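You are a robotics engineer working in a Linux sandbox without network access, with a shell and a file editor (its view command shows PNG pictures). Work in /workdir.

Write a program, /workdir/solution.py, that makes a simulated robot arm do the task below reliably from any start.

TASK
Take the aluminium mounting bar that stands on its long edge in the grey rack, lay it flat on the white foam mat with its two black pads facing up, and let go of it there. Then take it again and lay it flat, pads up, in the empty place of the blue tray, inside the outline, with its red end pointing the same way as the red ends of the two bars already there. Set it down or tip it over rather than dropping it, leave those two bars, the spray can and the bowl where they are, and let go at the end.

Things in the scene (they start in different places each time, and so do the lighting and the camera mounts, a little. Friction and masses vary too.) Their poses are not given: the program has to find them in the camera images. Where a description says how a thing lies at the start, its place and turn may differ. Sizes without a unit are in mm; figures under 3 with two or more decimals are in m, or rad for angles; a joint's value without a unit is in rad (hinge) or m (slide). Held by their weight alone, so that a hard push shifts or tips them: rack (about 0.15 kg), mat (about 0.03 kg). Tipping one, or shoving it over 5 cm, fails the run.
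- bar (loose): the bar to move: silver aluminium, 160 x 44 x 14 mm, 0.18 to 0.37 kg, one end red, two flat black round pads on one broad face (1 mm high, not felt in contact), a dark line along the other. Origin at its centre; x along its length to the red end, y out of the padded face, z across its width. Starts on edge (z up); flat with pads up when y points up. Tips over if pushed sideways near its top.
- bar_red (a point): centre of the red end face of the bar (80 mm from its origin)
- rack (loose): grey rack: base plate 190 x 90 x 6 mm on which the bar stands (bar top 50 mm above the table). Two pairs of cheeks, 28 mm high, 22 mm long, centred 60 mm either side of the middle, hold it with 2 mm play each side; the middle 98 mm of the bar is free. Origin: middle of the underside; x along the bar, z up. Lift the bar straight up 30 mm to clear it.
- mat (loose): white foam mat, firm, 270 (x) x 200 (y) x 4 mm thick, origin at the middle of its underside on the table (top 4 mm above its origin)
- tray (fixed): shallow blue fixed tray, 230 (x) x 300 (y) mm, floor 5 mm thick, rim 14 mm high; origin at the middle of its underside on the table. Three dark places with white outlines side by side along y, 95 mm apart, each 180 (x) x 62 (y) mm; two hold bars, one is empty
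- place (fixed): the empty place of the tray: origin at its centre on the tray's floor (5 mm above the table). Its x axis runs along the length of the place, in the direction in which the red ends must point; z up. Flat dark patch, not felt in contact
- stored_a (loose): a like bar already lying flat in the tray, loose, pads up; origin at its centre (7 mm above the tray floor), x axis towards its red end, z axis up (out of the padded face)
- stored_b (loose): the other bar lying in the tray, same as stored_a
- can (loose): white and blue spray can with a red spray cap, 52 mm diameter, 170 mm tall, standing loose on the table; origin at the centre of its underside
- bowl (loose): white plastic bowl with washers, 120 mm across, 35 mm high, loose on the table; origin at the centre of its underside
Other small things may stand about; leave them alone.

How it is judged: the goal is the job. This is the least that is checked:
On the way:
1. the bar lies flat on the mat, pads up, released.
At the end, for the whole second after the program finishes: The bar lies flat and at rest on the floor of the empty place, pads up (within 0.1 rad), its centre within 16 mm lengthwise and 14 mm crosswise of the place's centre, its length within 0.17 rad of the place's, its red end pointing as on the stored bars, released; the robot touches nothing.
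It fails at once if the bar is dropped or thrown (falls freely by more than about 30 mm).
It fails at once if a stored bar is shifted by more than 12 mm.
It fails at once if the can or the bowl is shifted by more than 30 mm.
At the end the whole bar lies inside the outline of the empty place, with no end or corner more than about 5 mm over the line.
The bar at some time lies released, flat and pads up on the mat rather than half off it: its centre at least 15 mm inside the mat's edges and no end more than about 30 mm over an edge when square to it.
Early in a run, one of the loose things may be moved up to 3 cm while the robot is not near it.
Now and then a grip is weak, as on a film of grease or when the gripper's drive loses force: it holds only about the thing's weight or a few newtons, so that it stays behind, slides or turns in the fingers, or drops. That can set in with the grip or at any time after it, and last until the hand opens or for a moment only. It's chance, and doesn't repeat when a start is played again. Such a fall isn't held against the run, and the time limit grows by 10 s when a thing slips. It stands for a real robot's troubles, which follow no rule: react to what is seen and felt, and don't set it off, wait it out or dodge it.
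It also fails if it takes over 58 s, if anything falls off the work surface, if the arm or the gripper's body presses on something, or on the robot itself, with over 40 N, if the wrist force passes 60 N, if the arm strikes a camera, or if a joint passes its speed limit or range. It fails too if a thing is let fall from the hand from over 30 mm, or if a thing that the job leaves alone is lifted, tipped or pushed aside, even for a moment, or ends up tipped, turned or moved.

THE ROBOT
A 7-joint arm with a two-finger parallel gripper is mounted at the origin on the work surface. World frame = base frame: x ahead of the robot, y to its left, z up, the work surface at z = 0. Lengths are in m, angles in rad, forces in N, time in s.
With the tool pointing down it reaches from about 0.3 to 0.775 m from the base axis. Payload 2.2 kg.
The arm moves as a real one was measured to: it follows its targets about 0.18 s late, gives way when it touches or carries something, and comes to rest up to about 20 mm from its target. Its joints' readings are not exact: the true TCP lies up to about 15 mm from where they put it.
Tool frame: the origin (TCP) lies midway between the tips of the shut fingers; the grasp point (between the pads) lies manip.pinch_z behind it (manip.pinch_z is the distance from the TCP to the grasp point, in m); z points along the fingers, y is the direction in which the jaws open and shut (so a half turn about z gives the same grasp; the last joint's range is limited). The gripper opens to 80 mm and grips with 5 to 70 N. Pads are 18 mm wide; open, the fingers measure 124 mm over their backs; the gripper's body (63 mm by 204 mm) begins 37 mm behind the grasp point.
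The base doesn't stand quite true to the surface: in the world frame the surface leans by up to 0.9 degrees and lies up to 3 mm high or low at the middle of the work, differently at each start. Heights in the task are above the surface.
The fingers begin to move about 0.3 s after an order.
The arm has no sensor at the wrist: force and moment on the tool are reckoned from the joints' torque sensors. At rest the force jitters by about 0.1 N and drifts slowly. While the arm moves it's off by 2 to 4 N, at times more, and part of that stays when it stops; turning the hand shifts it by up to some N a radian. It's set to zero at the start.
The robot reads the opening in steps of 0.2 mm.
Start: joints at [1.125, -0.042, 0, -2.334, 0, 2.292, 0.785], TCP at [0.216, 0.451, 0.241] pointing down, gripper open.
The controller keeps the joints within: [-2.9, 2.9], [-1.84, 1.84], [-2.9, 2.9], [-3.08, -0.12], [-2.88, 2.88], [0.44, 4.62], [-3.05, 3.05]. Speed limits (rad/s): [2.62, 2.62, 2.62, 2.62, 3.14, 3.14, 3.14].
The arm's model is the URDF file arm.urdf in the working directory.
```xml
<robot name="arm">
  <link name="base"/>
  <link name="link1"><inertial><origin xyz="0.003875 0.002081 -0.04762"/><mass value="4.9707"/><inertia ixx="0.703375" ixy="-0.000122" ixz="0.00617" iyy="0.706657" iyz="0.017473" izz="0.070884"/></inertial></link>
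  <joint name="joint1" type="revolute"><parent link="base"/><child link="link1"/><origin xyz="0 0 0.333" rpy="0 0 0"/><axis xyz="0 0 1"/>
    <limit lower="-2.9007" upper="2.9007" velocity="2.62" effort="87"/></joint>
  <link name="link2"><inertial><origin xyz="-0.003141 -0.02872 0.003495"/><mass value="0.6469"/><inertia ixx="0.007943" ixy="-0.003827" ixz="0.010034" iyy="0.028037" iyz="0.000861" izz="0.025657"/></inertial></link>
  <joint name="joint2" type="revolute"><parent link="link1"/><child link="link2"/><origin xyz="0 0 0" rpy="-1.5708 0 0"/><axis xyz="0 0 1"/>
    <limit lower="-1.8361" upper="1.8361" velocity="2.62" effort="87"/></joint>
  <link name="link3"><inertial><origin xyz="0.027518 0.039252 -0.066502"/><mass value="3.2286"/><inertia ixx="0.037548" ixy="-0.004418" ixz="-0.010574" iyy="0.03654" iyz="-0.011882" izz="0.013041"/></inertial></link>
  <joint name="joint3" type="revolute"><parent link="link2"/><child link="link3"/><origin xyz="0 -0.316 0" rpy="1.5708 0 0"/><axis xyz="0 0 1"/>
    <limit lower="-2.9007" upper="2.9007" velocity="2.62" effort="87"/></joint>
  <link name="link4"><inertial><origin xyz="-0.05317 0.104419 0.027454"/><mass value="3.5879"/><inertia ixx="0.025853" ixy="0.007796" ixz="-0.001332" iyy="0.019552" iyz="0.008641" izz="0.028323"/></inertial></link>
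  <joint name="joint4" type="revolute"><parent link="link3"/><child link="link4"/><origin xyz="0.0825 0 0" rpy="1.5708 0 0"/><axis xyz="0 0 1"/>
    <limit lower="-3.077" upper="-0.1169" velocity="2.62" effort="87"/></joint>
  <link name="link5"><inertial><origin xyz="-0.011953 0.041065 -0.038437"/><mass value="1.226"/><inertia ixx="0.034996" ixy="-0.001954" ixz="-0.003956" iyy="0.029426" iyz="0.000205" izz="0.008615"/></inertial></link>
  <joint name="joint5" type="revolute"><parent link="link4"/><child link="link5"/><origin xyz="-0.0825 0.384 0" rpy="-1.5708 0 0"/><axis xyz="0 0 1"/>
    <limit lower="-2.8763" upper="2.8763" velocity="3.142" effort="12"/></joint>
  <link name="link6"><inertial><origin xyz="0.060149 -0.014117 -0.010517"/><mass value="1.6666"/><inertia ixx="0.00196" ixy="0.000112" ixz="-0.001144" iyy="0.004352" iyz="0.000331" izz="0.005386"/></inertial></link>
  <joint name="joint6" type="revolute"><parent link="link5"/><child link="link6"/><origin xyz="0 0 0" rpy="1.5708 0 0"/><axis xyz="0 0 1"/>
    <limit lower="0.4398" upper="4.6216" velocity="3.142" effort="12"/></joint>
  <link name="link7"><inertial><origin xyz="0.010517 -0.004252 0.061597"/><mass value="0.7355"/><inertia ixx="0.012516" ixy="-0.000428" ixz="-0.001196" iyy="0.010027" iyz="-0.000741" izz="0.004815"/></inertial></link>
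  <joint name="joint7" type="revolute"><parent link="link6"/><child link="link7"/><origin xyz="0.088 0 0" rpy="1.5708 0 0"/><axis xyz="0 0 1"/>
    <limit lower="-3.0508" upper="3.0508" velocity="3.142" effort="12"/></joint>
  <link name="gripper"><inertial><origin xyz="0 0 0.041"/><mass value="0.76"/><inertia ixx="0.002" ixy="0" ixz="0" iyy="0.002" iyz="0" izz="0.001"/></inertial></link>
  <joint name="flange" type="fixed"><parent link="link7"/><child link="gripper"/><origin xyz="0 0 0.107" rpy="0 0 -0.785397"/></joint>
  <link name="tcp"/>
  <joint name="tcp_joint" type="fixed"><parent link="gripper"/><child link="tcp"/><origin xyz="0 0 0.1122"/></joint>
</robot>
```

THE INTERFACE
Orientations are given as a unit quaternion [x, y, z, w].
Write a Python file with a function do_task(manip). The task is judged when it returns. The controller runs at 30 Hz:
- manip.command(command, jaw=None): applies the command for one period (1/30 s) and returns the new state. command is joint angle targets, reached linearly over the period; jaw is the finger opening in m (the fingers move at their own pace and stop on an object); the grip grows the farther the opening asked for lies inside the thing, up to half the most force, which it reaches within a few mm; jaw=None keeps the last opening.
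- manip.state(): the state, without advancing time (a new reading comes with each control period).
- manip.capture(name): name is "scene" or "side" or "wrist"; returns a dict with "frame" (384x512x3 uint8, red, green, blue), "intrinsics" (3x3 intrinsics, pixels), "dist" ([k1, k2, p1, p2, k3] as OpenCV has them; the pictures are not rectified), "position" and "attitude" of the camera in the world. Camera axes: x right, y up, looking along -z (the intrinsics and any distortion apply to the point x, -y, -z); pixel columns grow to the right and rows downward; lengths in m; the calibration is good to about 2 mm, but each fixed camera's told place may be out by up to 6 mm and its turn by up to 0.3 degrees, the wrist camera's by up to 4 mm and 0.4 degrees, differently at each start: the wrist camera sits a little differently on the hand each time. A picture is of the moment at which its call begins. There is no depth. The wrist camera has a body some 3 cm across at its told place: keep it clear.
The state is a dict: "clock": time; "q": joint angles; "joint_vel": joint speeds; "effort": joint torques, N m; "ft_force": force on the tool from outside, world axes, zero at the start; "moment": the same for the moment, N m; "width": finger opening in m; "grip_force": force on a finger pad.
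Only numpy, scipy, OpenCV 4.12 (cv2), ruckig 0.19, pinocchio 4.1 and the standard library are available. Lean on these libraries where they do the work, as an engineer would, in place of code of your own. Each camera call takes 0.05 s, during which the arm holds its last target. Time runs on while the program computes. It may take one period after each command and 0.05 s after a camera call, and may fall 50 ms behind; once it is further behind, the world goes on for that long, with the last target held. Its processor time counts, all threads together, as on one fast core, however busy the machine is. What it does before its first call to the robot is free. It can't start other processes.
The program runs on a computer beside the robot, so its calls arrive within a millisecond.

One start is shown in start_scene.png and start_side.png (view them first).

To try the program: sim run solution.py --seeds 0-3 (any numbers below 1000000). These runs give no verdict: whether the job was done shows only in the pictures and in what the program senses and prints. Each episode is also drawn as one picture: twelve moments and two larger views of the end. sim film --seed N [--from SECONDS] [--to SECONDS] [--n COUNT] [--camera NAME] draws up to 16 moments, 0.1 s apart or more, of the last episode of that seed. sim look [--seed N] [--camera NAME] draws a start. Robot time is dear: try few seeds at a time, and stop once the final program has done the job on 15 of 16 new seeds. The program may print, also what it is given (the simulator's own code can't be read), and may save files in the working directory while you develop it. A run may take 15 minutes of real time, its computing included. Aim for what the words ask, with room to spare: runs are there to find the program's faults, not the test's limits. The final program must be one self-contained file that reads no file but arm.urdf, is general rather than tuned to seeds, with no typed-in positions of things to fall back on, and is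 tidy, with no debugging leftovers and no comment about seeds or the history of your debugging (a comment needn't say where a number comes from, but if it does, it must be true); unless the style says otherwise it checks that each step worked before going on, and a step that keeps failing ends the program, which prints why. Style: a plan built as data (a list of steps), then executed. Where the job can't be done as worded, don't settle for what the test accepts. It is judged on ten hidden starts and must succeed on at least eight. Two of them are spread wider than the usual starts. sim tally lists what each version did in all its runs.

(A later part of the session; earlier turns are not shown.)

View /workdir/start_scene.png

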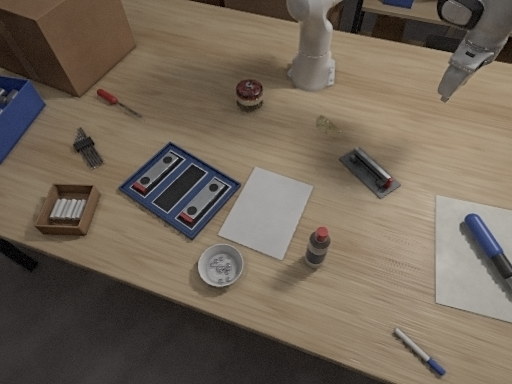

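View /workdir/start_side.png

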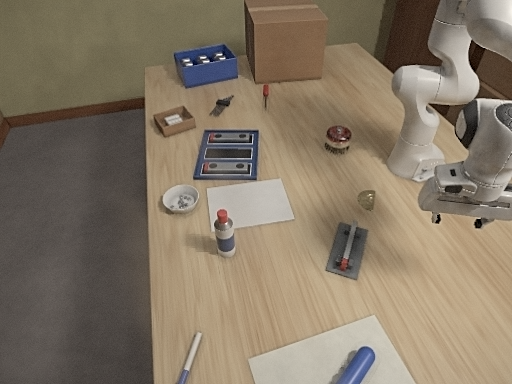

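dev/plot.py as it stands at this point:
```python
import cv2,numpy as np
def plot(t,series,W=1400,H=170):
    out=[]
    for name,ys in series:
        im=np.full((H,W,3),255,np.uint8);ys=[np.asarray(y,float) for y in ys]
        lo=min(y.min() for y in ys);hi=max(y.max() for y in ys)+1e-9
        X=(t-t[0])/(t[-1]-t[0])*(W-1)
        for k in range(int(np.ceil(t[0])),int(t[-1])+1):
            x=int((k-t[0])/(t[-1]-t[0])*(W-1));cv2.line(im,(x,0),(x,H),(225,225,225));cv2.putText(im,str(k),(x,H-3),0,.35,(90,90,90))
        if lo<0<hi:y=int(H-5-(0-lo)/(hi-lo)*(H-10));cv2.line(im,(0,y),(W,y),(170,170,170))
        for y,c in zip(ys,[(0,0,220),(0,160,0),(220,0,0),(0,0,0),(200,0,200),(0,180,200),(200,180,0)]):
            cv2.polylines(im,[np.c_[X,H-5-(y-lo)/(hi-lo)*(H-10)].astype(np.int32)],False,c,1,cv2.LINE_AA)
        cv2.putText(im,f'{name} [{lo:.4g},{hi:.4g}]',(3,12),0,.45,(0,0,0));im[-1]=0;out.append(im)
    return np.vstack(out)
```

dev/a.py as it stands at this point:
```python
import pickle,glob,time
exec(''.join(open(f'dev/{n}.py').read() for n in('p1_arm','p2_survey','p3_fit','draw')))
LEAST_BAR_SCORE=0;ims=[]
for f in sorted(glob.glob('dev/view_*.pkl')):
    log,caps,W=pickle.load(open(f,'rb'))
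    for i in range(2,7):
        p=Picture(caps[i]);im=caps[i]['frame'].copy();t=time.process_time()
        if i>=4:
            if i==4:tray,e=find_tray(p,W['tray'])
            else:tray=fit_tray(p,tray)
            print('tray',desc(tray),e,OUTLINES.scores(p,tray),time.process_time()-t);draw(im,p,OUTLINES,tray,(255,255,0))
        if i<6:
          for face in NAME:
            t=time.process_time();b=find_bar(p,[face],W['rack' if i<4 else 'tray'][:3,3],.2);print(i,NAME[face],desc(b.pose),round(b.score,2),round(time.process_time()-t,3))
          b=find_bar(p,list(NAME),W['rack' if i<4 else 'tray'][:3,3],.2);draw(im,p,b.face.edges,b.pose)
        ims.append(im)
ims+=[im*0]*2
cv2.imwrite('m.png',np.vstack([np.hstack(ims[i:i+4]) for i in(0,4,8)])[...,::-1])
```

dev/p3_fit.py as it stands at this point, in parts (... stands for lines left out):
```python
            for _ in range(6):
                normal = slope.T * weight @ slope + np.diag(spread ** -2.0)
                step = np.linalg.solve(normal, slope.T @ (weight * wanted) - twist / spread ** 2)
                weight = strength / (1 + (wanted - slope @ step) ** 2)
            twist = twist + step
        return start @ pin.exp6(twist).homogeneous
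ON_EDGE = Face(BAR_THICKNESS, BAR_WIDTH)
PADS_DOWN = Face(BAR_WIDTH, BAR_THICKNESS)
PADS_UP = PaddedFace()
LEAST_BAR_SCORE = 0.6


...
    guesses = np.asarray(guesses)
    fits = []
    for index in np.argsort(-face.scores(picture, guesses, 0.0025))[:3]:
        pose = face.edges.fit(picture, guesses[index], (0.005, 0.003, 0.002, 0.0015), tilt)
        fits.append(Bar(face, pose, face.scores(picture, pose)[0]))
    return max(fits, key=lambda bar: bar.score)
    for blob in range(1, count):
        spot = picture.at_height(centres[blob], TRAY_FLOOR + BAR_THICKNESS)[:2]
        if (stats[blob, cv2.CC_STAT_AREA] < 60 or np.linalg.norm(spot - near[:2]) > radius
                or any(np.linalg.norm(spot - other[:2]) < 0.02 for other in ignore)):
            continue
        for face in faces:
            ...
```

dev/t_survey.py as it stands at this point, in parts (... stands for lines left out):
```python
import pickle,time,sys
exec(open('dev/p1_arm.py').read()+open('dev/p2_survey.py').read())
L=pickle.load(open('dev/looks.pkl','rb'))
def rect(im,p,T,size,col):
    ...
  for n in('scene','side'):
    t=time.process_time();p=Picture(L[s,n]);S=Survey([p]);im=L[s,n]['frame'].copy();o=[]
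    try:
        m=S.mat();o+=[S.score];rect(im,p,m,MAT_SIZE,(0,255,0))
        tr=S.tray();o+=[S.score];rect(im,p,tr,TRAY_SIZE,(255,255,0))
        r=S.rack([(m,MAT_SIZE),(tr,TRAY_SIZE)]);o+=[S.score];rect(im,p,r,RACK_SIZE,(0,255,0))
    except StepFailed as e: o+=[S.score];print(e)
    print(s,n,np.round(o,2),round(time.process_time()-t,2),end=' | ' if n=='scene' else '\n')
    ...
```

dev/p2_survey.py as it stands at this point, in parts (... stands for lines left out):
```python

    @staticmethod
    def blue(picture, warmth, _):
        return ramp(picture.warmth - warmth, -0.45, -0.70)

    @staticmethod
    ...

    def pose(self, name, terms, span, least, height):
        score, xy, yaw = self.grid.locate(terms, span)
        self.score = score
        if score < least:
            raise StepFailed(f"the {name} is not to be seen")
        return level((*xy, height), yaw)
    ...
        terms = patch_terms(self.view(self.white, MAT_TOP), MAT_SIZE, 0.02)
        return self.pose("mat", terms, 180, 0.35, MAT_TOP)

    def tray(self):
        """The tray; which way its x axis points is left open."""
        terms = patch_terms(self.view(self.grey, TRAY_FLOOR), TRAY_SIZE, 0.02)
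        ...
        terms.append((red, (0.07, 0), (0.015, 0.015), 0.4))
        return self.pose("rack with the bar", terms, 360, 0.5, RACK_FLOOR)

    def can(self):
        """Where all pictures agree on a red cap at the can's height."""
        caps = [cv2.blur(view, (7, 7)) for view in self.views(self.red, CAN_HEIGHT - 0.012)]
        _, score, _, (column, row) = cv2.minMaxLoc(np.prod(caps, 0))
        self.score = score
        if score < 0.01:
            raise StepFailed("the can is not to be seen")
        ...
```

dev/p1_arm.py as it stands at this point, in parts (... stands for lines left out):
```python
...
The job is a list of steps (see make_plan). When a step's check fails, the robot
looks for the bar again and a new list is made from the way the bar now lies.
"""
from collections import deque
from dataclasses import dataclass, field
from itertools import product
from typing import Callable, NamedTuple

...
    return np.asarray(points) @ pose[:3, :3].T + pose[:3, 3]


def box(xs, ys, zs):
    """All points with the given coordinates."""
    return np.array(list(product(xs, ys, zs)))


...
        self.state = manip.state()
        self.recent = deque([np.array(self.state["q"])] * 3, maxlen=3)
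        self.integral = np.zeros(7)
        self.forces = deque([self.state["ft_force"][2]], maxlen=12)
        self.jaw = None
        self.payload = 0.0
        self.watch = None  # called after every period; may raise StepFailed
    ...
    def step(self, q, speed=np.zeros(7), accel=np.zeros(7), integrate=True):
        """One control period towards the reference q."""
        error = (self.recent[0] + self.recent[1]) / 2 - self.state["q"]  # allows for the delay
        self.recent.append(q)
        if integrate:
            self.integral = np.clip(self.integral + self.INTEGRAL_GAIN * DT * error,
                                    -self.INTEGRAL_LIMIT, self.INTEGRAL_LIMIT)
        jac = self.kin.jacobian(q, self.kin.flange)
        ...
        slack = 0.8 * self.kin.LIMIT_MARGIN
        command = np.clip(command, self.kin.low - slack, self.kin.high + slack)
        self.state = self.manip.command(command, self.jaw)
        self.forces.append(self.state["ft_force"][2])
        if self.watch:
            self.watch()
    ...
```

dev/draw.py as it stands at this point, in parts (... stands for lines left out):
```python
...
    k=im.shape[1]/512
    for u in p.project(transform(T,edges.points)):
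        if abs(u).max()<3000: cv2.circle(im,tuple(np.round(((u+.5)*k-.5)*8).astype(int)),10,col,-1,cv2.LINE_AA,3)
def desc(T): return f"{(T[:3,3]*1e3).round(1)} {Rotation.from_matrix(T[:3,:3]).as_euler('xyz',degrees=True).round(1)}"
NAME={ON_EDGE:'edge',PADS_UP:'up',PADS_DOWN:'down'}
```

```bash
cd /workdir; python3 - <<'E'
s=open('dev/p3_fit.py').read()
s=s.replace("weight = strength / (1 + (wanted - slope @ step) ** 2)","weight = strength / (1 + ((wanted - slope @ step) * pixel / (0.4 * reach)) ** 2)")
s=s.replace("(0.005, 0.003, 0.002, 0.0015), tilt)","(0.006, 0.004, 0.003, 0.002, 0.0015), tilt)")
s=s.replace("other[:2]) < 0.02","other[:2]) < 0.04")
s=s.replace("LEAST_BAR_SCORE = 0.6","FACES = (ON_EDGE, PADS_UP, PADS_DOWN)\nLEAST_BAR_SCORE = 0.6")
open('dev/p3_fit.py','w').write(s)
s=open('dev/p2_survey.py').read()
s=s.replace("ramp(picture.warmth - warmth, -0.45, -0.70)","ramp(picture.warmth - warmth, -0.40, -0.62)")
a=s.index("    def tray(self):");b=s.index("    def can(self")
s=s[:a]+'''    def outside(self, pose, size):
        local = transform(np.linalg.inv(pose), self.grid.points(0.0))[..., :2]
        return np.float32((np.abs(local) > np.divide(size, 2)).any(-1))

    def tray(self, mat):
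        """The tray; which way its x axis points is left open."""
        grey = self.view(self.grey, TRAY_FLOOR) * self.outside(mat, MAT_SIZE)
        terms = patch_terms(grey, TRAY_SIZE, 0.02) + tray_terms(self.view(self.blue, TRAY_FLOOR))
        return self.pose("tray", terms, 180, 0.5, TRAY_FLOOR)

    def rack(self, mat, tray):
        """The rack, with x towards the red end of the bar in it."""
        free = self.outside(mat, MAT_SIZE) * self.outside(tray, TRAY_SIZE)
        terms = patch_terms(self.view(self.grey, RACK_FLOOR) * free, RACK_SIZE, 0.02)
        red = ramp(cv2.blur(self.view(self.red, 0.035) * free, (7, 7)), 0, 0.15)
        terms.append((red, (0.07, 0), (0.015, 0.015), 0.4))
        return self.pose("rack with the bar", terms, 360, 0.5, RACK_FLOOR)

'''+s[b:]
s=s.replace("        self.score = score\n","")
open('dev/p2_survey.py','w').write(s)
s=open('dev/t_survey.py').read()
s=s.replace("S.tray()","S.tray(m)").replace("S.rack([(m,MAT_SIZE),(tr,TRAY_SIZE)])","S.rack(m,tr)").replace("o+=[S.score]","pass")
open('dev/t_survey.py','w').write(s)
s=open('dev/p1_arm.py').read()
s=s.replace("        self.forces = deque([self.state[\"ft_force\"][2]], maxlen=12)\n","        self.speed = np.zeros(7)\n        self.lifts = deque([self.state[\"ft_force\"][2]], maxlen=8)  # recent upward forces\n")
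s=s.replace("self.forces.append","self.lifts.append").replace("        self.recent.append(q)\n","        self.recent.append(q)\n        self.speed = speed\n")
s=s.replace("from dataclasses import dataclass, field\n","")
s+='''
    def brake(self, periods=8):
        """Brings an interrupted move to a smooth stop."""
        speed = self.speed
        for share in np.linspace(1, 0, periods):
            self.step(self.target + share * speed * DT, share * speed)

    def relax(self):
        """Takes the present posture as the target, so that the arm stops pushing."""
        self.recent.extend([np.array(self.state["q"])] * 3)
        self.speed = np.zeros(7)

    def lower_until_contact(self, depth, force, speed=0.03):
        """Goes straight down by at most depth; True if the tool was held up on the way."""
        free = np.median(self.lifts)
        goal = shift(z=-depth) @ self.kin.pose(self.target)
        for sample in self.samples(goal, speed, 0.25):
            self.step(*sample, integrate=False)
            lag = self.pose()[2, 3] - self.kin.pose(self.recent[0])[2, 3]
            pushing = min(self.lifts[-1], self.lifts[-2]) - free
            if pushing > force and lag > 0.001 or pushing > 2 * force:
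                self.relax()
                return True
        return False
'''
open('dev/p1_arm.py','w').write(s)
E
cat > dev/p4_job.py <<'E'


# ---------------------------------------------------------------- the job

# Spheres (x, y, z, radius in the tool frame) that cover the hand and what it holds.
HAND = np.vstack([
    box((-0.022, 0.022), np.linspace(-0.092, 0.092, 9), (-0.056, -0.08, -0.104), [0.012]),  # body
    box([0.08], [0.014], [-0.091], [0.022]),                                            # camera
    box(np.linspace(-0.07, 0.07, 7), [0.0], [0.005], [0.026]),                          # bar
    box([0.0], (-0.04, 0.04), (-0.01, -0.03), [0.022]),                                 # fingers
    box([0.0], [0.0], (-0.14, -0.18, -0.22), [0.055]),                                  # wrist
])
CAN_MARGIN = 0.035
BUMP_FORCE = 28.0
BAR_WEIGHT = 2.7
LEAST_GRIP_FORCE = 12.0
LIFT = 0.05
LEAN = np.radians(28)  # the bar's balance point is at 18 degrees; the hand's body limits the lean
EDGE_GRIP_DEPTH = 0.018
FINGER_CLEARANCE = 0.002  # between the fingertips and what a flat bar lies on
MAX_FAILURES_OF_A_STEP = 3


class Job:
    """What is known about the scene, and the actions that the plan's steps name."""

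    def __init__(self, manip):
        self.manip = manip
        self.arm = Arm(manip)
        self.arm.watch = self.watch
        self.guarded = True
        self.mat = self.tray = self.can = None
        self.empty = None      # index of the tray's empty place
        self.bar = None        # the bar as last seen, or as expected
        self.in_hand = None    # pose of the bar's face in the tool frame, while it is held
        self.rested_on_mat = False

    # -- senses

    def watch(self):
        if not self.guarded:
            return
        if np.linalg.norm(self.arm.state["ft_force"]) > BUMP_FORCE:
            raise StepFailed("the hand ran into something")
        if self.in_hand is not None and self.arm.state["width"] < self.bar.face.width - 0.004:
            raise StepFailed("the bar slipped out of the fingers")

    def fixed_pictures(self):
        return [Picture(self.manip.capture(name)) for name in ("scene", "side")]

    def wrist_picture(self):
        """A picture taken at rest, with the fingers masked, and the tool's pose."""
        self.arm.settle()
        tool = self.arm.pose()
        picture = Picture(self.manip.capture("wrist"))
        gap = self.arm.state["width"] / 2
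        for side in (-1, 1):
            finger = box((-0.014, 0.014), side * (gap + np.array([-0.003, 0.025])), (0.004, -0.04))
            picture.block(transform(tool, finger))
        return picture, tool

    def place(self):
        return self.tray @ shift(y=self.empty * PLACE_PITCH)

    def stored_caps(self):
        return [transform(self.tray, (CAP_CENTRE, k * PLACE_PITCH, 0))
                for k in (-1, 0, 1) if k != self.empty]

    def bar_on_mat(self):
        """Whether the bar lies flat, pads up and wholly on the mat."""
        corners = transform(np.linalg.inv(self.mat) @ self.bar.pose, PADS_UP.corners())
        return (self.bar.face is PADS_UP and self.bar.pose[2, 2] > np.cos(0.07)
                and (np.abs(corners[:, :2]) < np.divide(MAT_SIZE, 2)).all())

    def bar_in_place(self):
        """Whether the bar lies flat, pads up, the right way round and inside the outline."""
        pose = np.linalg.inv(self.place()) @ self.bar.pose
        corners = transform(pose, PADS_UP.corners())
        return (self.bar.face is PADS_UP and pose[2, 2] > np.cos(0.07) and abs(heading(pose)) < 0.1
                and (np.abs(corners[:, :2]) < np.divide(PLACE_SIZE, 2)).all())

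    # -- getting about

    def clearance(self, tools):
        """The least distance between the can and the hand at any of the tool poses."""
        centres = np.array([transform(tool, HAND[:, :3]) for tool in tools])
        beside = np.linalg.norm(centres[..., :2] - self.can, axis=-1) - CAN_RADIUS
        above = centres[..., 2] - CAN_HEIGHT
        return (np.hypot(np.maximum(beside, 0), np.maximum(above, 0)) - HAND[:, 3]).min()

    def first_clear(self, options, sweep=lambda option: [option]):
        """The first option whose tool poses keep clear of the can, or else the clearest."""
        best, most = None, 0.0
        for option in options:
            tools = sweep(option)
            if not tools or any(self.arm.kin.solve(tool) is None for tool in tools[-1:]):
                continue
            room = self.clearance(tools)
            if room > CAN_MARGIN:
                return option
            if room > most + 0.002:
                best, most = option, room
        if best is None:
            raise StepFailed("there is no way within reach that keeps clear of the can")
        return best

    def travel(self, goal, speed=0.45):
        """Moves to a pose: straight if the can allows it, else around it or over it."""
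        kin = self.arm.kin
        start = kin.pose(self.arm.target)

        def sweep(route):
            postures = [self.arm.target] + [kin.solve(tool) for tool in route]
            if any(q is None for q in postures):
                return []
            return [kin.pose(q) for a, b in zip(postures, postures[1:])
                    for q in kin.line(a, b)(np.linspace(0, 1, 20))]

        middle = (start[:3, 3] + goal[:3, 3]) / 2
        away = np.r_[middle[:2] - self.can, 0] / np.linalg.norm(middle[:2] - self.can)
        around = [[shift(*(middle + distance * away - tool[:3, 3])) @ tool, goal]
                  for distance in (0.05, 0.10) for tool in (start, goal)]
        over = [shift(z=max(0, CAN_HEIGHT + 0.08 - tool[2, 3])) @ tool for tool in (start, goal)]
        for tool in self.first_clear([[goal], *around, over + [goal]], sweep):
            self.arm.move(tool, speed)

    def view(self, target, height):
        """Takes the wrist camera over a pose, with the picture's top along its x axis."""
        above = level(target[:3, 3], heading(target))
        self.travel(self.first_clear(above @ shift(ahead, 0.014, height + extra) @ DOWN
                                     for extra in (0, 0.04, 0.10) for ahead in (0.025, 0, -0.04)))
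        return self.wrist_picture()[0]

    def rise(self, height, speed=0.25):
        self.arm.move(shift(z=height) @ self.arm.kin.pose(self.arm.target), speed)

    def open_to(self, width):
        self.in_hand, self.arm.payload, self.arm.jaw = None, 0.0, width
        for _ in range(round(1.5 / DT)):
            self.arm.hold(DT)
            if self.arm.state["width"] > width - 0.002:
                return
        raise StepFailed("the fingers do not open")

    # -- the steps

    def survey(self):
        survey = Survey(self.fixed_pictures())
        self.mat = survey.mat()
        self.tray = survey.tray(self.mat)
        self.can = survey.can()
        self.bar = Bar(ON_EDGE, survey.rack(self.mat, self.tray) @ shift(z=BAR_WIDTH), 0.0)

    def follow_loose_things(self):
        """Follows a small move of the mat or the can; if the arm hides one, its last place stands."""
        pictures = self.fixed_pictures()
        with suppress(StepFailed):
            can = Survey(pictures).can()
            if np.linalg.norm(can - self.can) < 0.05:
                self.can = can
        with suppress(StepFailed):
            mat = Survey(pictures[:1]).mat()
            if np.linalg.norm(mat[:2, 3] - self.mat[:2, 3]) < 0.05:
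                self.mat = mat

    def inspect_tray(self):
        outward = np.arctan2(self.tray[1, 3], self.tray[0, 3])
        if abs(wrap(heading(self.tray) - outward)) > np.pi / 2:
            self.tray = self.tray @ turn("z", np.pi)
        self.tray, self.empty = find_tray(self.view(self.tray, 0.2), self.tray)

    def look_at_bar(self):
        """Finds the bar about where, and lying as, it is expected."""
        face, pose, _ = self.bar
        faces = (ON_EDGE,) if face is ON_EDGE else FACES
        seen = find_bar(self.view(pose, 0.125), faces, pose[:3, 3], 0.15, self.stored_caps())
        if seen is None or seen.face is not face:
            raise StepFailed("the bar does not lie as expected")
        self.bar = seen

    def search_for_bar(self):
        """Finds the bar, lying any way, around where it was last known to be."""
        last = self.bar.pose[:3, 3]
        outward = level((*last[:2], 0), np.arctan2(last[1], last[0]))
        for height in (0.24, 0.36):
            seen = find_bar(self.view(outward, height), FACES, last, 0.35, self.stored_caps())
            if seen:
                closer = find_bar(self.view(seen.pose, 0.125), FACES, seen.pose[:3, 3], 0.12,
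                                  self.stored_caps(), tilt=(0.1, 0.1))
                if closer:
                    self.bar = closer
                    self.rested_on_mat |= self.bar_on_mat()
                    return
        raise StepFailed("the bar is not to be seen")

    def confirm_on_mat(self):
        if not self.bar_on_mat():
            raise StepFailed("the bar does not lie flat on the mat")
        self.rested_on_mat = True

    def approach(self, opening):
        """Hovers over the bar and takes a close look at it."""
        face, pose, _ = self.bar
        self.arm.jaw = opening
        self.travel(level(pose[:3, 3], heading(pose)) @ shift(0.006, 0, 0.045) @ DOWN)
        picture, _ = self.wrist_picture()
        guesses = [pose @ shift(*offset) for offset in box(*[(-0.004, 0, 0.004)] * 3)]
        seen = fit_bar(picture, face, guesses, (0.005, 0.005))
        if seen.score < LEAST_BAR_SCORE:
            raise StepFailed("the bar is not under the hand")
        self.bar = seen

    def grip_pose(self, height):
        pose = self.bar.pose
        return level(pose[:3, 3], heading(pose)) @ shift(z=height) @ DOWN

    def straddle_edge(self):
        self.arm.move(self.grip_pose(0.015), 0.2)
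        self.arm.move(self.grip_pose(-EDGE_GRIP_DEPTH), 0.08, 0.4)
        self.arm.settle()

    def straddle_flat(self):
        """Feels for the surface beside the bar and stops the fingertips just above it."""
        self.arm.move(self.grip_pose(0.004), 0.15, 0.6)
        self.arm.hold(0.2)
        if self.arm.lower_until_contact(BAR_THICKNESS + 0.014, force=4.0):
            if self.arm.pose()[2, 3] > self.bar.pose[2, 3] - 0.005:
                raise StepFailed("the fingers landed on something")
            self.rise(FINGER_CLEARANCE)
        else:  # the bar is propped up on something
            self.arm.move(self.grip_pose(FINGER_CLEARANCE - BAR_THICKNESS))

    def grip(self):
        self.arm.jaw = 0.0
        widths = deque(maxlen=4)
        for _ in range(round(1.5 / DT)):
            self.arm.hold(DT)
            widths.append(self.arm.state["width"])
            if self.arm.state["grip_force"] > LEAST_GRIP_FORCE and np.ptp(widths) < 0.0005:
                break
        else:
            raise StepFailed("the grip is too weak")
        if abs(widths[-1] - self.bar.face.width) > 0.003:
            raise StepFailed(f"the fingers closed to {widths[-1] * 1000:.0f} mm, not on the bar")
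        depth = EDGE_GRIP_DEPTH if self.bar.face is ON_EDGE else BAR_THICKNESS - FINGER_CLEARANCE
        self.in_hand = DOWN @ shift(z=depth)

    def lift(self):
        self.arm.payload = BAR_WEIGHT
        self.rise(LIFT, speed=0.12)

    def check_hold(self):
        """Measures how the bar sits in the fingers; returns the picture, with the bar masked."""
        picture, tool = self.wrist_picture()
        face, held = self.bar.face, tool @ self.in_hand
        guesses = [held @ shift(*offset) for offset in
                   box((-0.008, -0.004, 0, 0.004, 0.008), (-0.004, 0, 0.004), (-0.008, -0.004, 0, 0.004))]
        seen = fit_bar(picture, face, guesses, (0.01, 0.05))
        moved = np.linalg.inv(held) @ seen.pose
        if (seen.score < LEAST_BAR_SCORE or np.linalg.norm(moved[:3, 3]) > 0.014
                or moved[0, 0] < np.cos(0.12)):
            raise StepFailed("the bar has slid or turned in the fingers")
        if face is not ON_EDGE:
            self.in_hand = np.linalg.inv(tool) @ seen.pose
        picture.block(transform(seen.pose, face.corners(0.002)))
        return picture

    def spots_on_mat(self):
        """Level poses on the mat for the bar to lie at, in order of preference."""
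        ways = sorted((self.mat, self.mat @ turn("z", np.pi)),
                      key=lambda way: abs(wrap(heading(way) - heading(self.tray))))
        return [way @ shift(x, y) for way in ways
                for y in (0.012, -0.012, 0.03) for x in (0, -0.02, 0.02)]

    def set_down(self, tool, clearance):
        """From above a pose, lowers the held bar until it is felt to stand."""
        self.arm.move(shift(z=clearance) @ tool, 0.15, 0.6)
        self.arm.hold(0.2)
        if not self.arm.lower_until_contact(clearance + 0.025, force=7.0):
            raise StepFailed("nothing was felt under the bar")

    def lean_on_mat(self):
        """Stands the bar on the mat, leaning past its balance point with the pads upwards."""
        def leaning(spot):
            pivot = spot @ shift(y=BAR_WIDTH / 2) @ turn("x", LEAN)
            return pivot @ shift(0, BAR_THICKNESS / 2, BAR_WIDTH - EDGE_GRIP_DEPTH) @ DOWN

        spot = self.first_clear(self.spots_on_mat(), lambda spot: [
            spot @ DOWN, spot @ shift(z=0.06) @ DOWN, shift(z=LIFT) @ leaning(spot), leaning(spot)])
        self.travel(shift(z=LIFT + 0.005) @ leaning(spot), speed=0.35)
        self.set_down(leaning(spot), 0.02)
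        self.bar = self.bar._replace(pose=spot @ shift(z=BAR_THICKNESS))

    def tip_over(self):
        """The bar follows the lower finger down, and that finger is then drawn out sideways."""
        self.open_to(0.068)
        self.bar = self.bar._replace(face=PADS_UP)
        sideways = -0.022 * self.bar.pose[:3, 1] + 0.003 * UP
        self.arm.move(shift(*sideways) @ self.arm.kin.pose(self.arm.target), 0.05, 0.4)
        self.rise(0.05)

    def holding_at(self, surface):
        """The tool pose that has the held bar lying flat on a surface pose."""
        return surface @ shift(z=BAR_THICKNESS) @ np.linalg.inv(self.in_hand)

    def lay_on_mat(self):
        spot = self.first_clear(self.spots_on_mat(), lambda spot: [self.holding_at(spot)])
        self.travel(shift(z=LIFT) @ self.holding_at(spot), speed=0.3)
        self.set_down(self.holding_at(spot), 0.02)

    def carry_to_tray(self):
        self.travel(shift(z=LIFT - 0.005) @ self.holding_at(self.place()), speed=0.3)

    def lay_in_place(self):
        """Sees the held bar and the outlines in one picture, so the camera's errors cancel."""
        self.tray = fit_tray(self.check_hold(), self.tray, slack=0.005)
        self.set_down(self.holding_at(self.place()), 0.01)

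    def let_go(self):
        self.bar = self.bar._replace(pose=self.arm.pose() @ self.in_hand)
        self.open_to(BAR_WIDTH + 0.012)
        self.rise(0.05)

    def confirm_in_place(self):
        picture = self.view(self.place(), 0.12)
        self.tray = fit_tray(picture, self.tray)
        seen = find_bar(picture, FACES, self.place()[:3, 3], 0.12, self.stored_caps(), (0.03, 0.03))
        if seen:
            self.bar = seen
        if not seen or not self.bar_in_place():
            raise StepFailed("the bar does not lie inside the outline")

    def free_hand(self):
        """Stops, sets down whatever is still held, opens the fingers and goes up."""
        self.guarded = False
        if np.linalg.norm(self.arm.state["ft_force"]) > BUMP_FORCE / 2:
            self.arm.relax()
        self.arm.brake()
        if self.in_hand is not None:
            self.bar = self.bar._replace(pose=self.arm.pose() @ self.in_hand)
            self.arm.hold(0.2)
            if self.arm.state["width"] > 0.006:
                self.arm.lower_until_contact(self.arm.pose()[2, 3] + 0.015, force=7.0, speed=0.04)
        if self.arm.jaw == 0.0:
            self.open_to(min(max(self.arm.state["width"] + 0.012, 0.03), 0.08))
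        self.rise(max(0.10 - self.arm.pose()[2, 3], 0.005))
        self.guarded = True


# ---------------------------------------------------------------- the plan

class Step(NamedTuple):
    name: str
    action: Callable
    arguments: tuple = ()


GET_BEARINGS = [
    Step("survey the table", Job.survey),
    Step("find the empty place", Job.inspect_tray),
]
FIND_IN_RACK = [
    Step("look at the bar in the rack", Job.look_at_bar),
]
TIP_ONTO_MAT = [
    Step("hover over the standing bar", Job.approach, (0.044,)),
    Step("check the mat and the can", Job.follow_loose_things),
    Step("straddle the standing bar", Job.straddle_edge),
    Step("grip the broad faces", Job.grip),
    Step("lift the standing bar", Job.lift),
    Step("check the hold on the standing bar", Job.check_hold),
    Step("lean the bar on the mat", Job.lean_on_mat),
    Step("tip the bar over", Job.tip_over),
]
PICK_UP_FLAT = [
    Step("hover over the flat bar", Job.approach, (0.066,)),
    Step("straddle the flat bar", Job.straddle_flat),
    Step("grip across the width", Job.grip),
    Step("lift the flat bar", Job.lift),
    Step("check the hold on the flat bar", Job.check_hold),
]
LAY_ON_MAT = [
    Step("lay the bar on the mat", Job.lay_on_mat),
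    Step("let go on the mat", Job.let_go),
]
CHECK_ON_MAT = [
    Step("look at the bar on the mat", Job.look_at_bar),
    Step("confirm that it lies on the mat", Job.confirm_on_mat),
]
LAY_IN_TRAY = [
    Step("carry the bar to the tray", Job.carry_to_tray),
    Step("lay the bar in the empty place", Job.lay_in_place),
    Step("let go in the tray", Job.let_go),
    Step("confirm that it lies in its place", Job.confirm_in_place),
]
RECOVER = [
    Step("free the hand", Job.free_hand),
    Step("search for the bar", Job.search_for_bar),
]
STOW = PICK_UP_FLAT + LAY_IN_TRAY
WHOLE_JOB = GET_BEARINGS + FIND_IN_RACK + TIP_ONTO_MAT + CHECK_ON_MAT + STOW


def make_plan(job):
    """The steps that remain, given how the bar was last seen to lie."""
    if job.bar.face is ON_EDGE:
        return TIP_ONTO_MAT + CHECK_ON_MAT + STOW
    if job.bar.face is PADS_DOWN:
        return [Step("give up", Job.confirm_on_mat)]
    if not job.rested_on_mat:
        return PICK_UP_FLAT + LAY_ON_MAT + CHECK_ON_MAT + STOW
    return [] if job.bar_in_place() else STOW


def do_task(manip):
    job = Job(manip)
    plan = deque(WHOLE_JOB)
    failures = Counter()
    while plan:
        step = plan.popleft()
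        try:
            step.action(job, *step.arguments)
        except StepFailed as reason:
            print(f"{job.arm.state['clock']:.1f} s: '{step.name}' failed: {reason}")
            failures[step.name] += 1
            if failures[step.name] == MAX_FAILURES_OF_A_STEP:
                print(f"Giving up: '{step.name}' keeps failing.")
                return
            plan = deque(WHOLE_JOB if step in GET_BEARINGS else RECOVER)
        else:
            if step is RECOVER[-1]:
                plan = deque(make_plan(job))
    print(f"{job.arm.state['clock']:.1f} s: the bar lies in its place.")
E
sed -i 's/^from collections import deque/from collections import Counter, deque\nfrom contextlib import suppress/' dev/p1_arm.py
python3 - <<'E'
s=open('/workdir/dev/p1_arm.py').read()
s=s.replace("def box(xs, ys, zs):","def box(*axes):").replace("product(xs, ys, zs)","product(*axes)")
open('/workdir/dev/p1_arm.py','w').write(s)
E
cat > dev/wrap.py <<'E'


# ---- development recorder
import pickle,time,traceback
_do=do_task;_LOG=[];_CAPS=[];_EV=[]
def _d(T): return f"{(T[:3,3]*1e3).round(1)} {Rotation.from_matrix(T[:3,:3]).as_euler('xyz',degrees=True).round(1)}"
_N={ON_EDGE:'edge',PADS_UP:'up',PADS_DOWN:'down'}
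class _Rec:
    def __init__(s,m): s.m=m;s.pinch_z=m.pinch_z;s.hook=None
    def state(s): return s.m.state()
    def command(s,c,jaw=None):
        if s.hook: jaw=s.hook(jaw)
        r=s.m.command(c,jaw);_LOG.append((r,(_J.arm.recent[0]+_J.arm.recent[1])/2));return r
    def capture(s,n):
        c=s.m.capture(n);_CAPS.append(dict(c,name=n,q=_J.arm.state['q'],t=_J.arm.state['clock'],fits=[],step=_EV[-1][0]));return c
def _wrap(name,f):
    def g(job,*a):
        global _J;_J=job;t=job.arm.state['clock'];_EV.append((name,t))
        try: f(job,*a)
        finally:
            s=job.arm.state
            print(f"{s['clock']:5.1f} {name[:28]:28} z{job.arm.pose()[2,3]*1e3:.1f} w{s['width']*1e3:.1f} g{s['grip_force']:.0f}",
              (f"{_N[job.bar.face]} {_d(job.bar.pose)} {job.bar.score:.2f}" if f.__name__ in('survey','look_at_bar','approach','search_for_bar','confirm_in_place') and job.bar else ''),
              ('IN PLACE '+_d(np.linalg.inv(job.place())@job.bar.pose) if f.__name__=='confirm_in_place' else ''),
              ('ON MAT '+_d(np.linalg.inv(job.mat)@job.bar.pose) if f.__name__=='confirm_on_mat' else ''),
              ('held '+_d(DOWN@np.linalg.inv(job.arm.kin.pose(_CAPS[-1]['q']))@_CAPS[-1]['fits'][0][1])+f" {_CAPS[-1]['fits'][0][2]:.2f}" if f.__name__ in('check_hold','lay_in_place') else ''),
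              (_d(job.tray) if f.__name__ in('inspect_tray','lay_in_place') else ''),
              (f'{_d(job.mat)} {job.can}' if f.__name__ in('survey','follow_loose_things') else ''))
    return g
_map={}
for _l in [v for v in list(globals().values()) if isinstance(v,list) and v and isinstance(v[0],Step)]:
    for _i,_s in enumerate(_l):
        if _s.name not in _map:_map[_s.name]=_s._replace(action=_wrap(_s.name,_s.action))
        _l[_i]=_map[_s.name]
_fb,_ft=fit_bar,fit_tray
def fit_bar(*a,**k):
    b=_fb(*a,**k);_CAPS[-1]['fits'].append((_N[b.face],b.pose,b.score));return b
def fit_tray(p,*a,**k):
    T=_ft(p,*a,**k);_CAPS[-1]['fits'].append(('tray',T,OUTLINES.scores(p,T)[0]));return T
_HOOK=None
def do_task(m):
    r=_Rec(m);r.hook=_HOOK
    try:_do(r)
    except Exception: print(traceback.format_exc())
    pickle.dump((_LOG,_CAPS,_EV),open(f'dev/run_{time.time():.2f}.pkl','wb'))
E
cat > dev/build.sh <<'E'
cd /workdir; cat dev/p1_arm.py dev/p2_survey.py dev/p3_fit.py dev/p4_job.py > solution.py; cat solution.py dev/wrap.py > dev/recorded.py
E
cat > dev/show.py <<'E'
import pickle,glob,sys
from plot import plot
exec(open('solution.py').read()+open('dev/draw.py').read())
E_={'edge':ON_EDGE.edges,'up':PADS_UP.edges,'down':PADS_DOWN.edges,'tray':OUTLINES};K=Kinematics()
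log,caps,ev=pickle.load(open(sorted(glob.glob('dev/run_*.pkl'))[int(sys.argv[1]) if len(sys.argv)>1 else -1],'rb'))
ims=[]
for c in caps:
    if c['name']!='wrist':continue
    im=c['frame'].copy();p=Picture(c);bars=[f for f in c['fits'] if f[0]!='tray']
    for n,T,s in [f for f in c['fits'] if f[0]=='tray']+([max(bars,key=lambda f:f[2])] if bars else []):
        draw(im,p,E_[n],T,(255,255,0) if n=='tray' else(0,255,0));cv2.putText(im,f'{n} {s:.2f}',(5,50 if n=='tray' else 32),0,.5,(255,0,255),1)
    cv2.putText(im,f"{c['t']:.1f} {c['step']}",(5,14),0,.5,(255,0,255),1);ims.append(im)
while len(ims)%4:ims.append(im*0)
cv2.imwrite('m.png',np.vstack([np.hstack(ims[i:i+4]) for i in range(0,len(ims),4)])[...,::-1])
t=np.array([s['clock'] for s,r in log]);x=np.array([(K.pose(r)-K.pose(s['q']))[:3,3] for s,r in log]);G=lambda k:np.array([s[k] for s,r in log]).T
cv2.imwrite('p.png',plot(t,[('err',x.T),('z',[[K.pose(s['q'])[2,3] for s,r in log]]),('f',G('ft_force')),('w',[G('width')]),('grip',[G('grip_force')])],W=1900,H=190))
E
sh dev/build.sh; export OMP_NUM_THREADS=1 OPENBLAS_NUM_THREADS=1; python3 dev/t_survey.py | grep -c "not to"; python3 dev/a.py | grep edge; sim run dev/recorded.py --seeds 0-0; python3 dev/show.py
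```

View /workdir/m.png

View /workdir/p.png

```text
0
2 edge [410.8 345.   53. ] [-0.  -0.  73.7] 0.97 0.158
3 edge [408.6 345.7  53.8] [-0.   0.  73.6] 1.0 0.085
4 edge [ 589.  -210.4   67.3] [  0.    0.  -13.2] 0.82 0.141
5 edge [ 588.9 -205.5   49.5] [  0.    0.1 -13.9] 0.81 0.117
2 edge [453.2 402.9  49.8] [ 0.   0.  90.7] 0.97 0.059
3 edge [450.4 403.8  44. ] [-0.  -0.1 90.9] 0.8 0.064
4 edge [ 510.6 -108.9   72.4] [ 0.   0.  -9.4] 0.79 0.132
5 edge [512.9 -95.7  56.8] [  0.    0.  -13.2] 0.71 0.091
seed 0: ran (28.12 s, 0.57 s of it while the program computed)
  peaks (forces smoothed over 0.04 s; joint_speed as a share of its limit): {'wrist_N': 8.17, 'joint_speed': 0.43}
  printed:
      0.0 survey the table             z239.0 w80.4 g0 edge [455.6 342.1  50. ] [ 0.  0. 26.] 0.00     [617.5 158.4   4. ] [  0.   0. 174.] [0.75  0.305]
      3.4 find the empty place         z204.9 w80.4 g0     [ 550.2 -177.1   13.7] [ -0.3  -0.4 -11. ] 
      5.7 look at the bar in the rack  z174.9 w80.4 g0 edge [480.3 341.1  58.1] [ 0.  -0.  26.4] 1.00     
      6.9 hover over the standing bar  z103.5 w43.9 g0 edge [478.2 341.   58. ] [ 0.  -0.2 26.8] 0.98     
      6.9 check the mat and the can    z103.5 w43.9 g0      [620.4 137.9   4. ] [  0.   0. 174.] [0.75  0.305]
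      8.4 straddle the standing bar    z40.4 w43.9 g0      
      9.2 grip the broad faces         z40.4 w13.9 g35      
      9.9 lift the standing bar        z90.8 w13.9 g35      
      9.9 check the hold on the standi z90.8 w13.9 g35    held [-0.3 -3.4 19.7] [-0.2 -1.   1.8] 0.69  
     13.0 lean the bar on the mat      z35.9 w13.9 g35      
     15.3 tip the bar over             z89.9 w67.9 g0      
     16.6 look at the bar on the mat   z142.8 w67.9 g0 up [625.7 149.6  23.8] [-0.   0.1 -6.7] 1.07     
     16.6 confirm that it lies on the  z142.8 w67.9 g0   ON MAT [ -4.1 -12.1  19.8] [-0.000e+00  1.000e-01  1.793e+02]   
     17.6 hover over the flat bar      z69.9 w66.0 g0 up [624.8 150.6  25.2] [-0.1 -0.1 -6.3] 1.08     
     19.7 straddle the flat bar        z16.3 w66.0 g0      
     20.4 grip across the width        z16.3 w43.7 g35      
     21.1 lift the flat bar            z65.6 w43.7 g35      
     21.1 check the hold on the flat b z65.6 w43.7 g35    held [ 0.7 -1.4  8. ] [ 0.1 -0.3  0.7] 0.84  
     22.8 carry the bar to the tray    z65.0 w43.7 g35      
     24.8 lay the bar in the empty pla z17.2 w43.7 g35    held [ 1.  -2.1  8.6] [ 0.1 -0.1  1.1] 1.03 [ 548.9 -173.8   13.4] [  0.   -0.8 -10.6] 
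     25.9 let go in the tray           z67.7 w55.9 g0      
     26.7 confirm that it lies in its  z132.6 w55.9 g0 up [ 550.1 -176.2   22.8] [  0.5   0.7 -11.9] 1.15 IN PLACE [ 0.8 -0.4  9.2] [ 0.8  1.6 -1. ]    
    26.7 s: the bar lies in its place.
seed 0 drawn, picture: /workdir/pics/film_4_0.png
1 run
```

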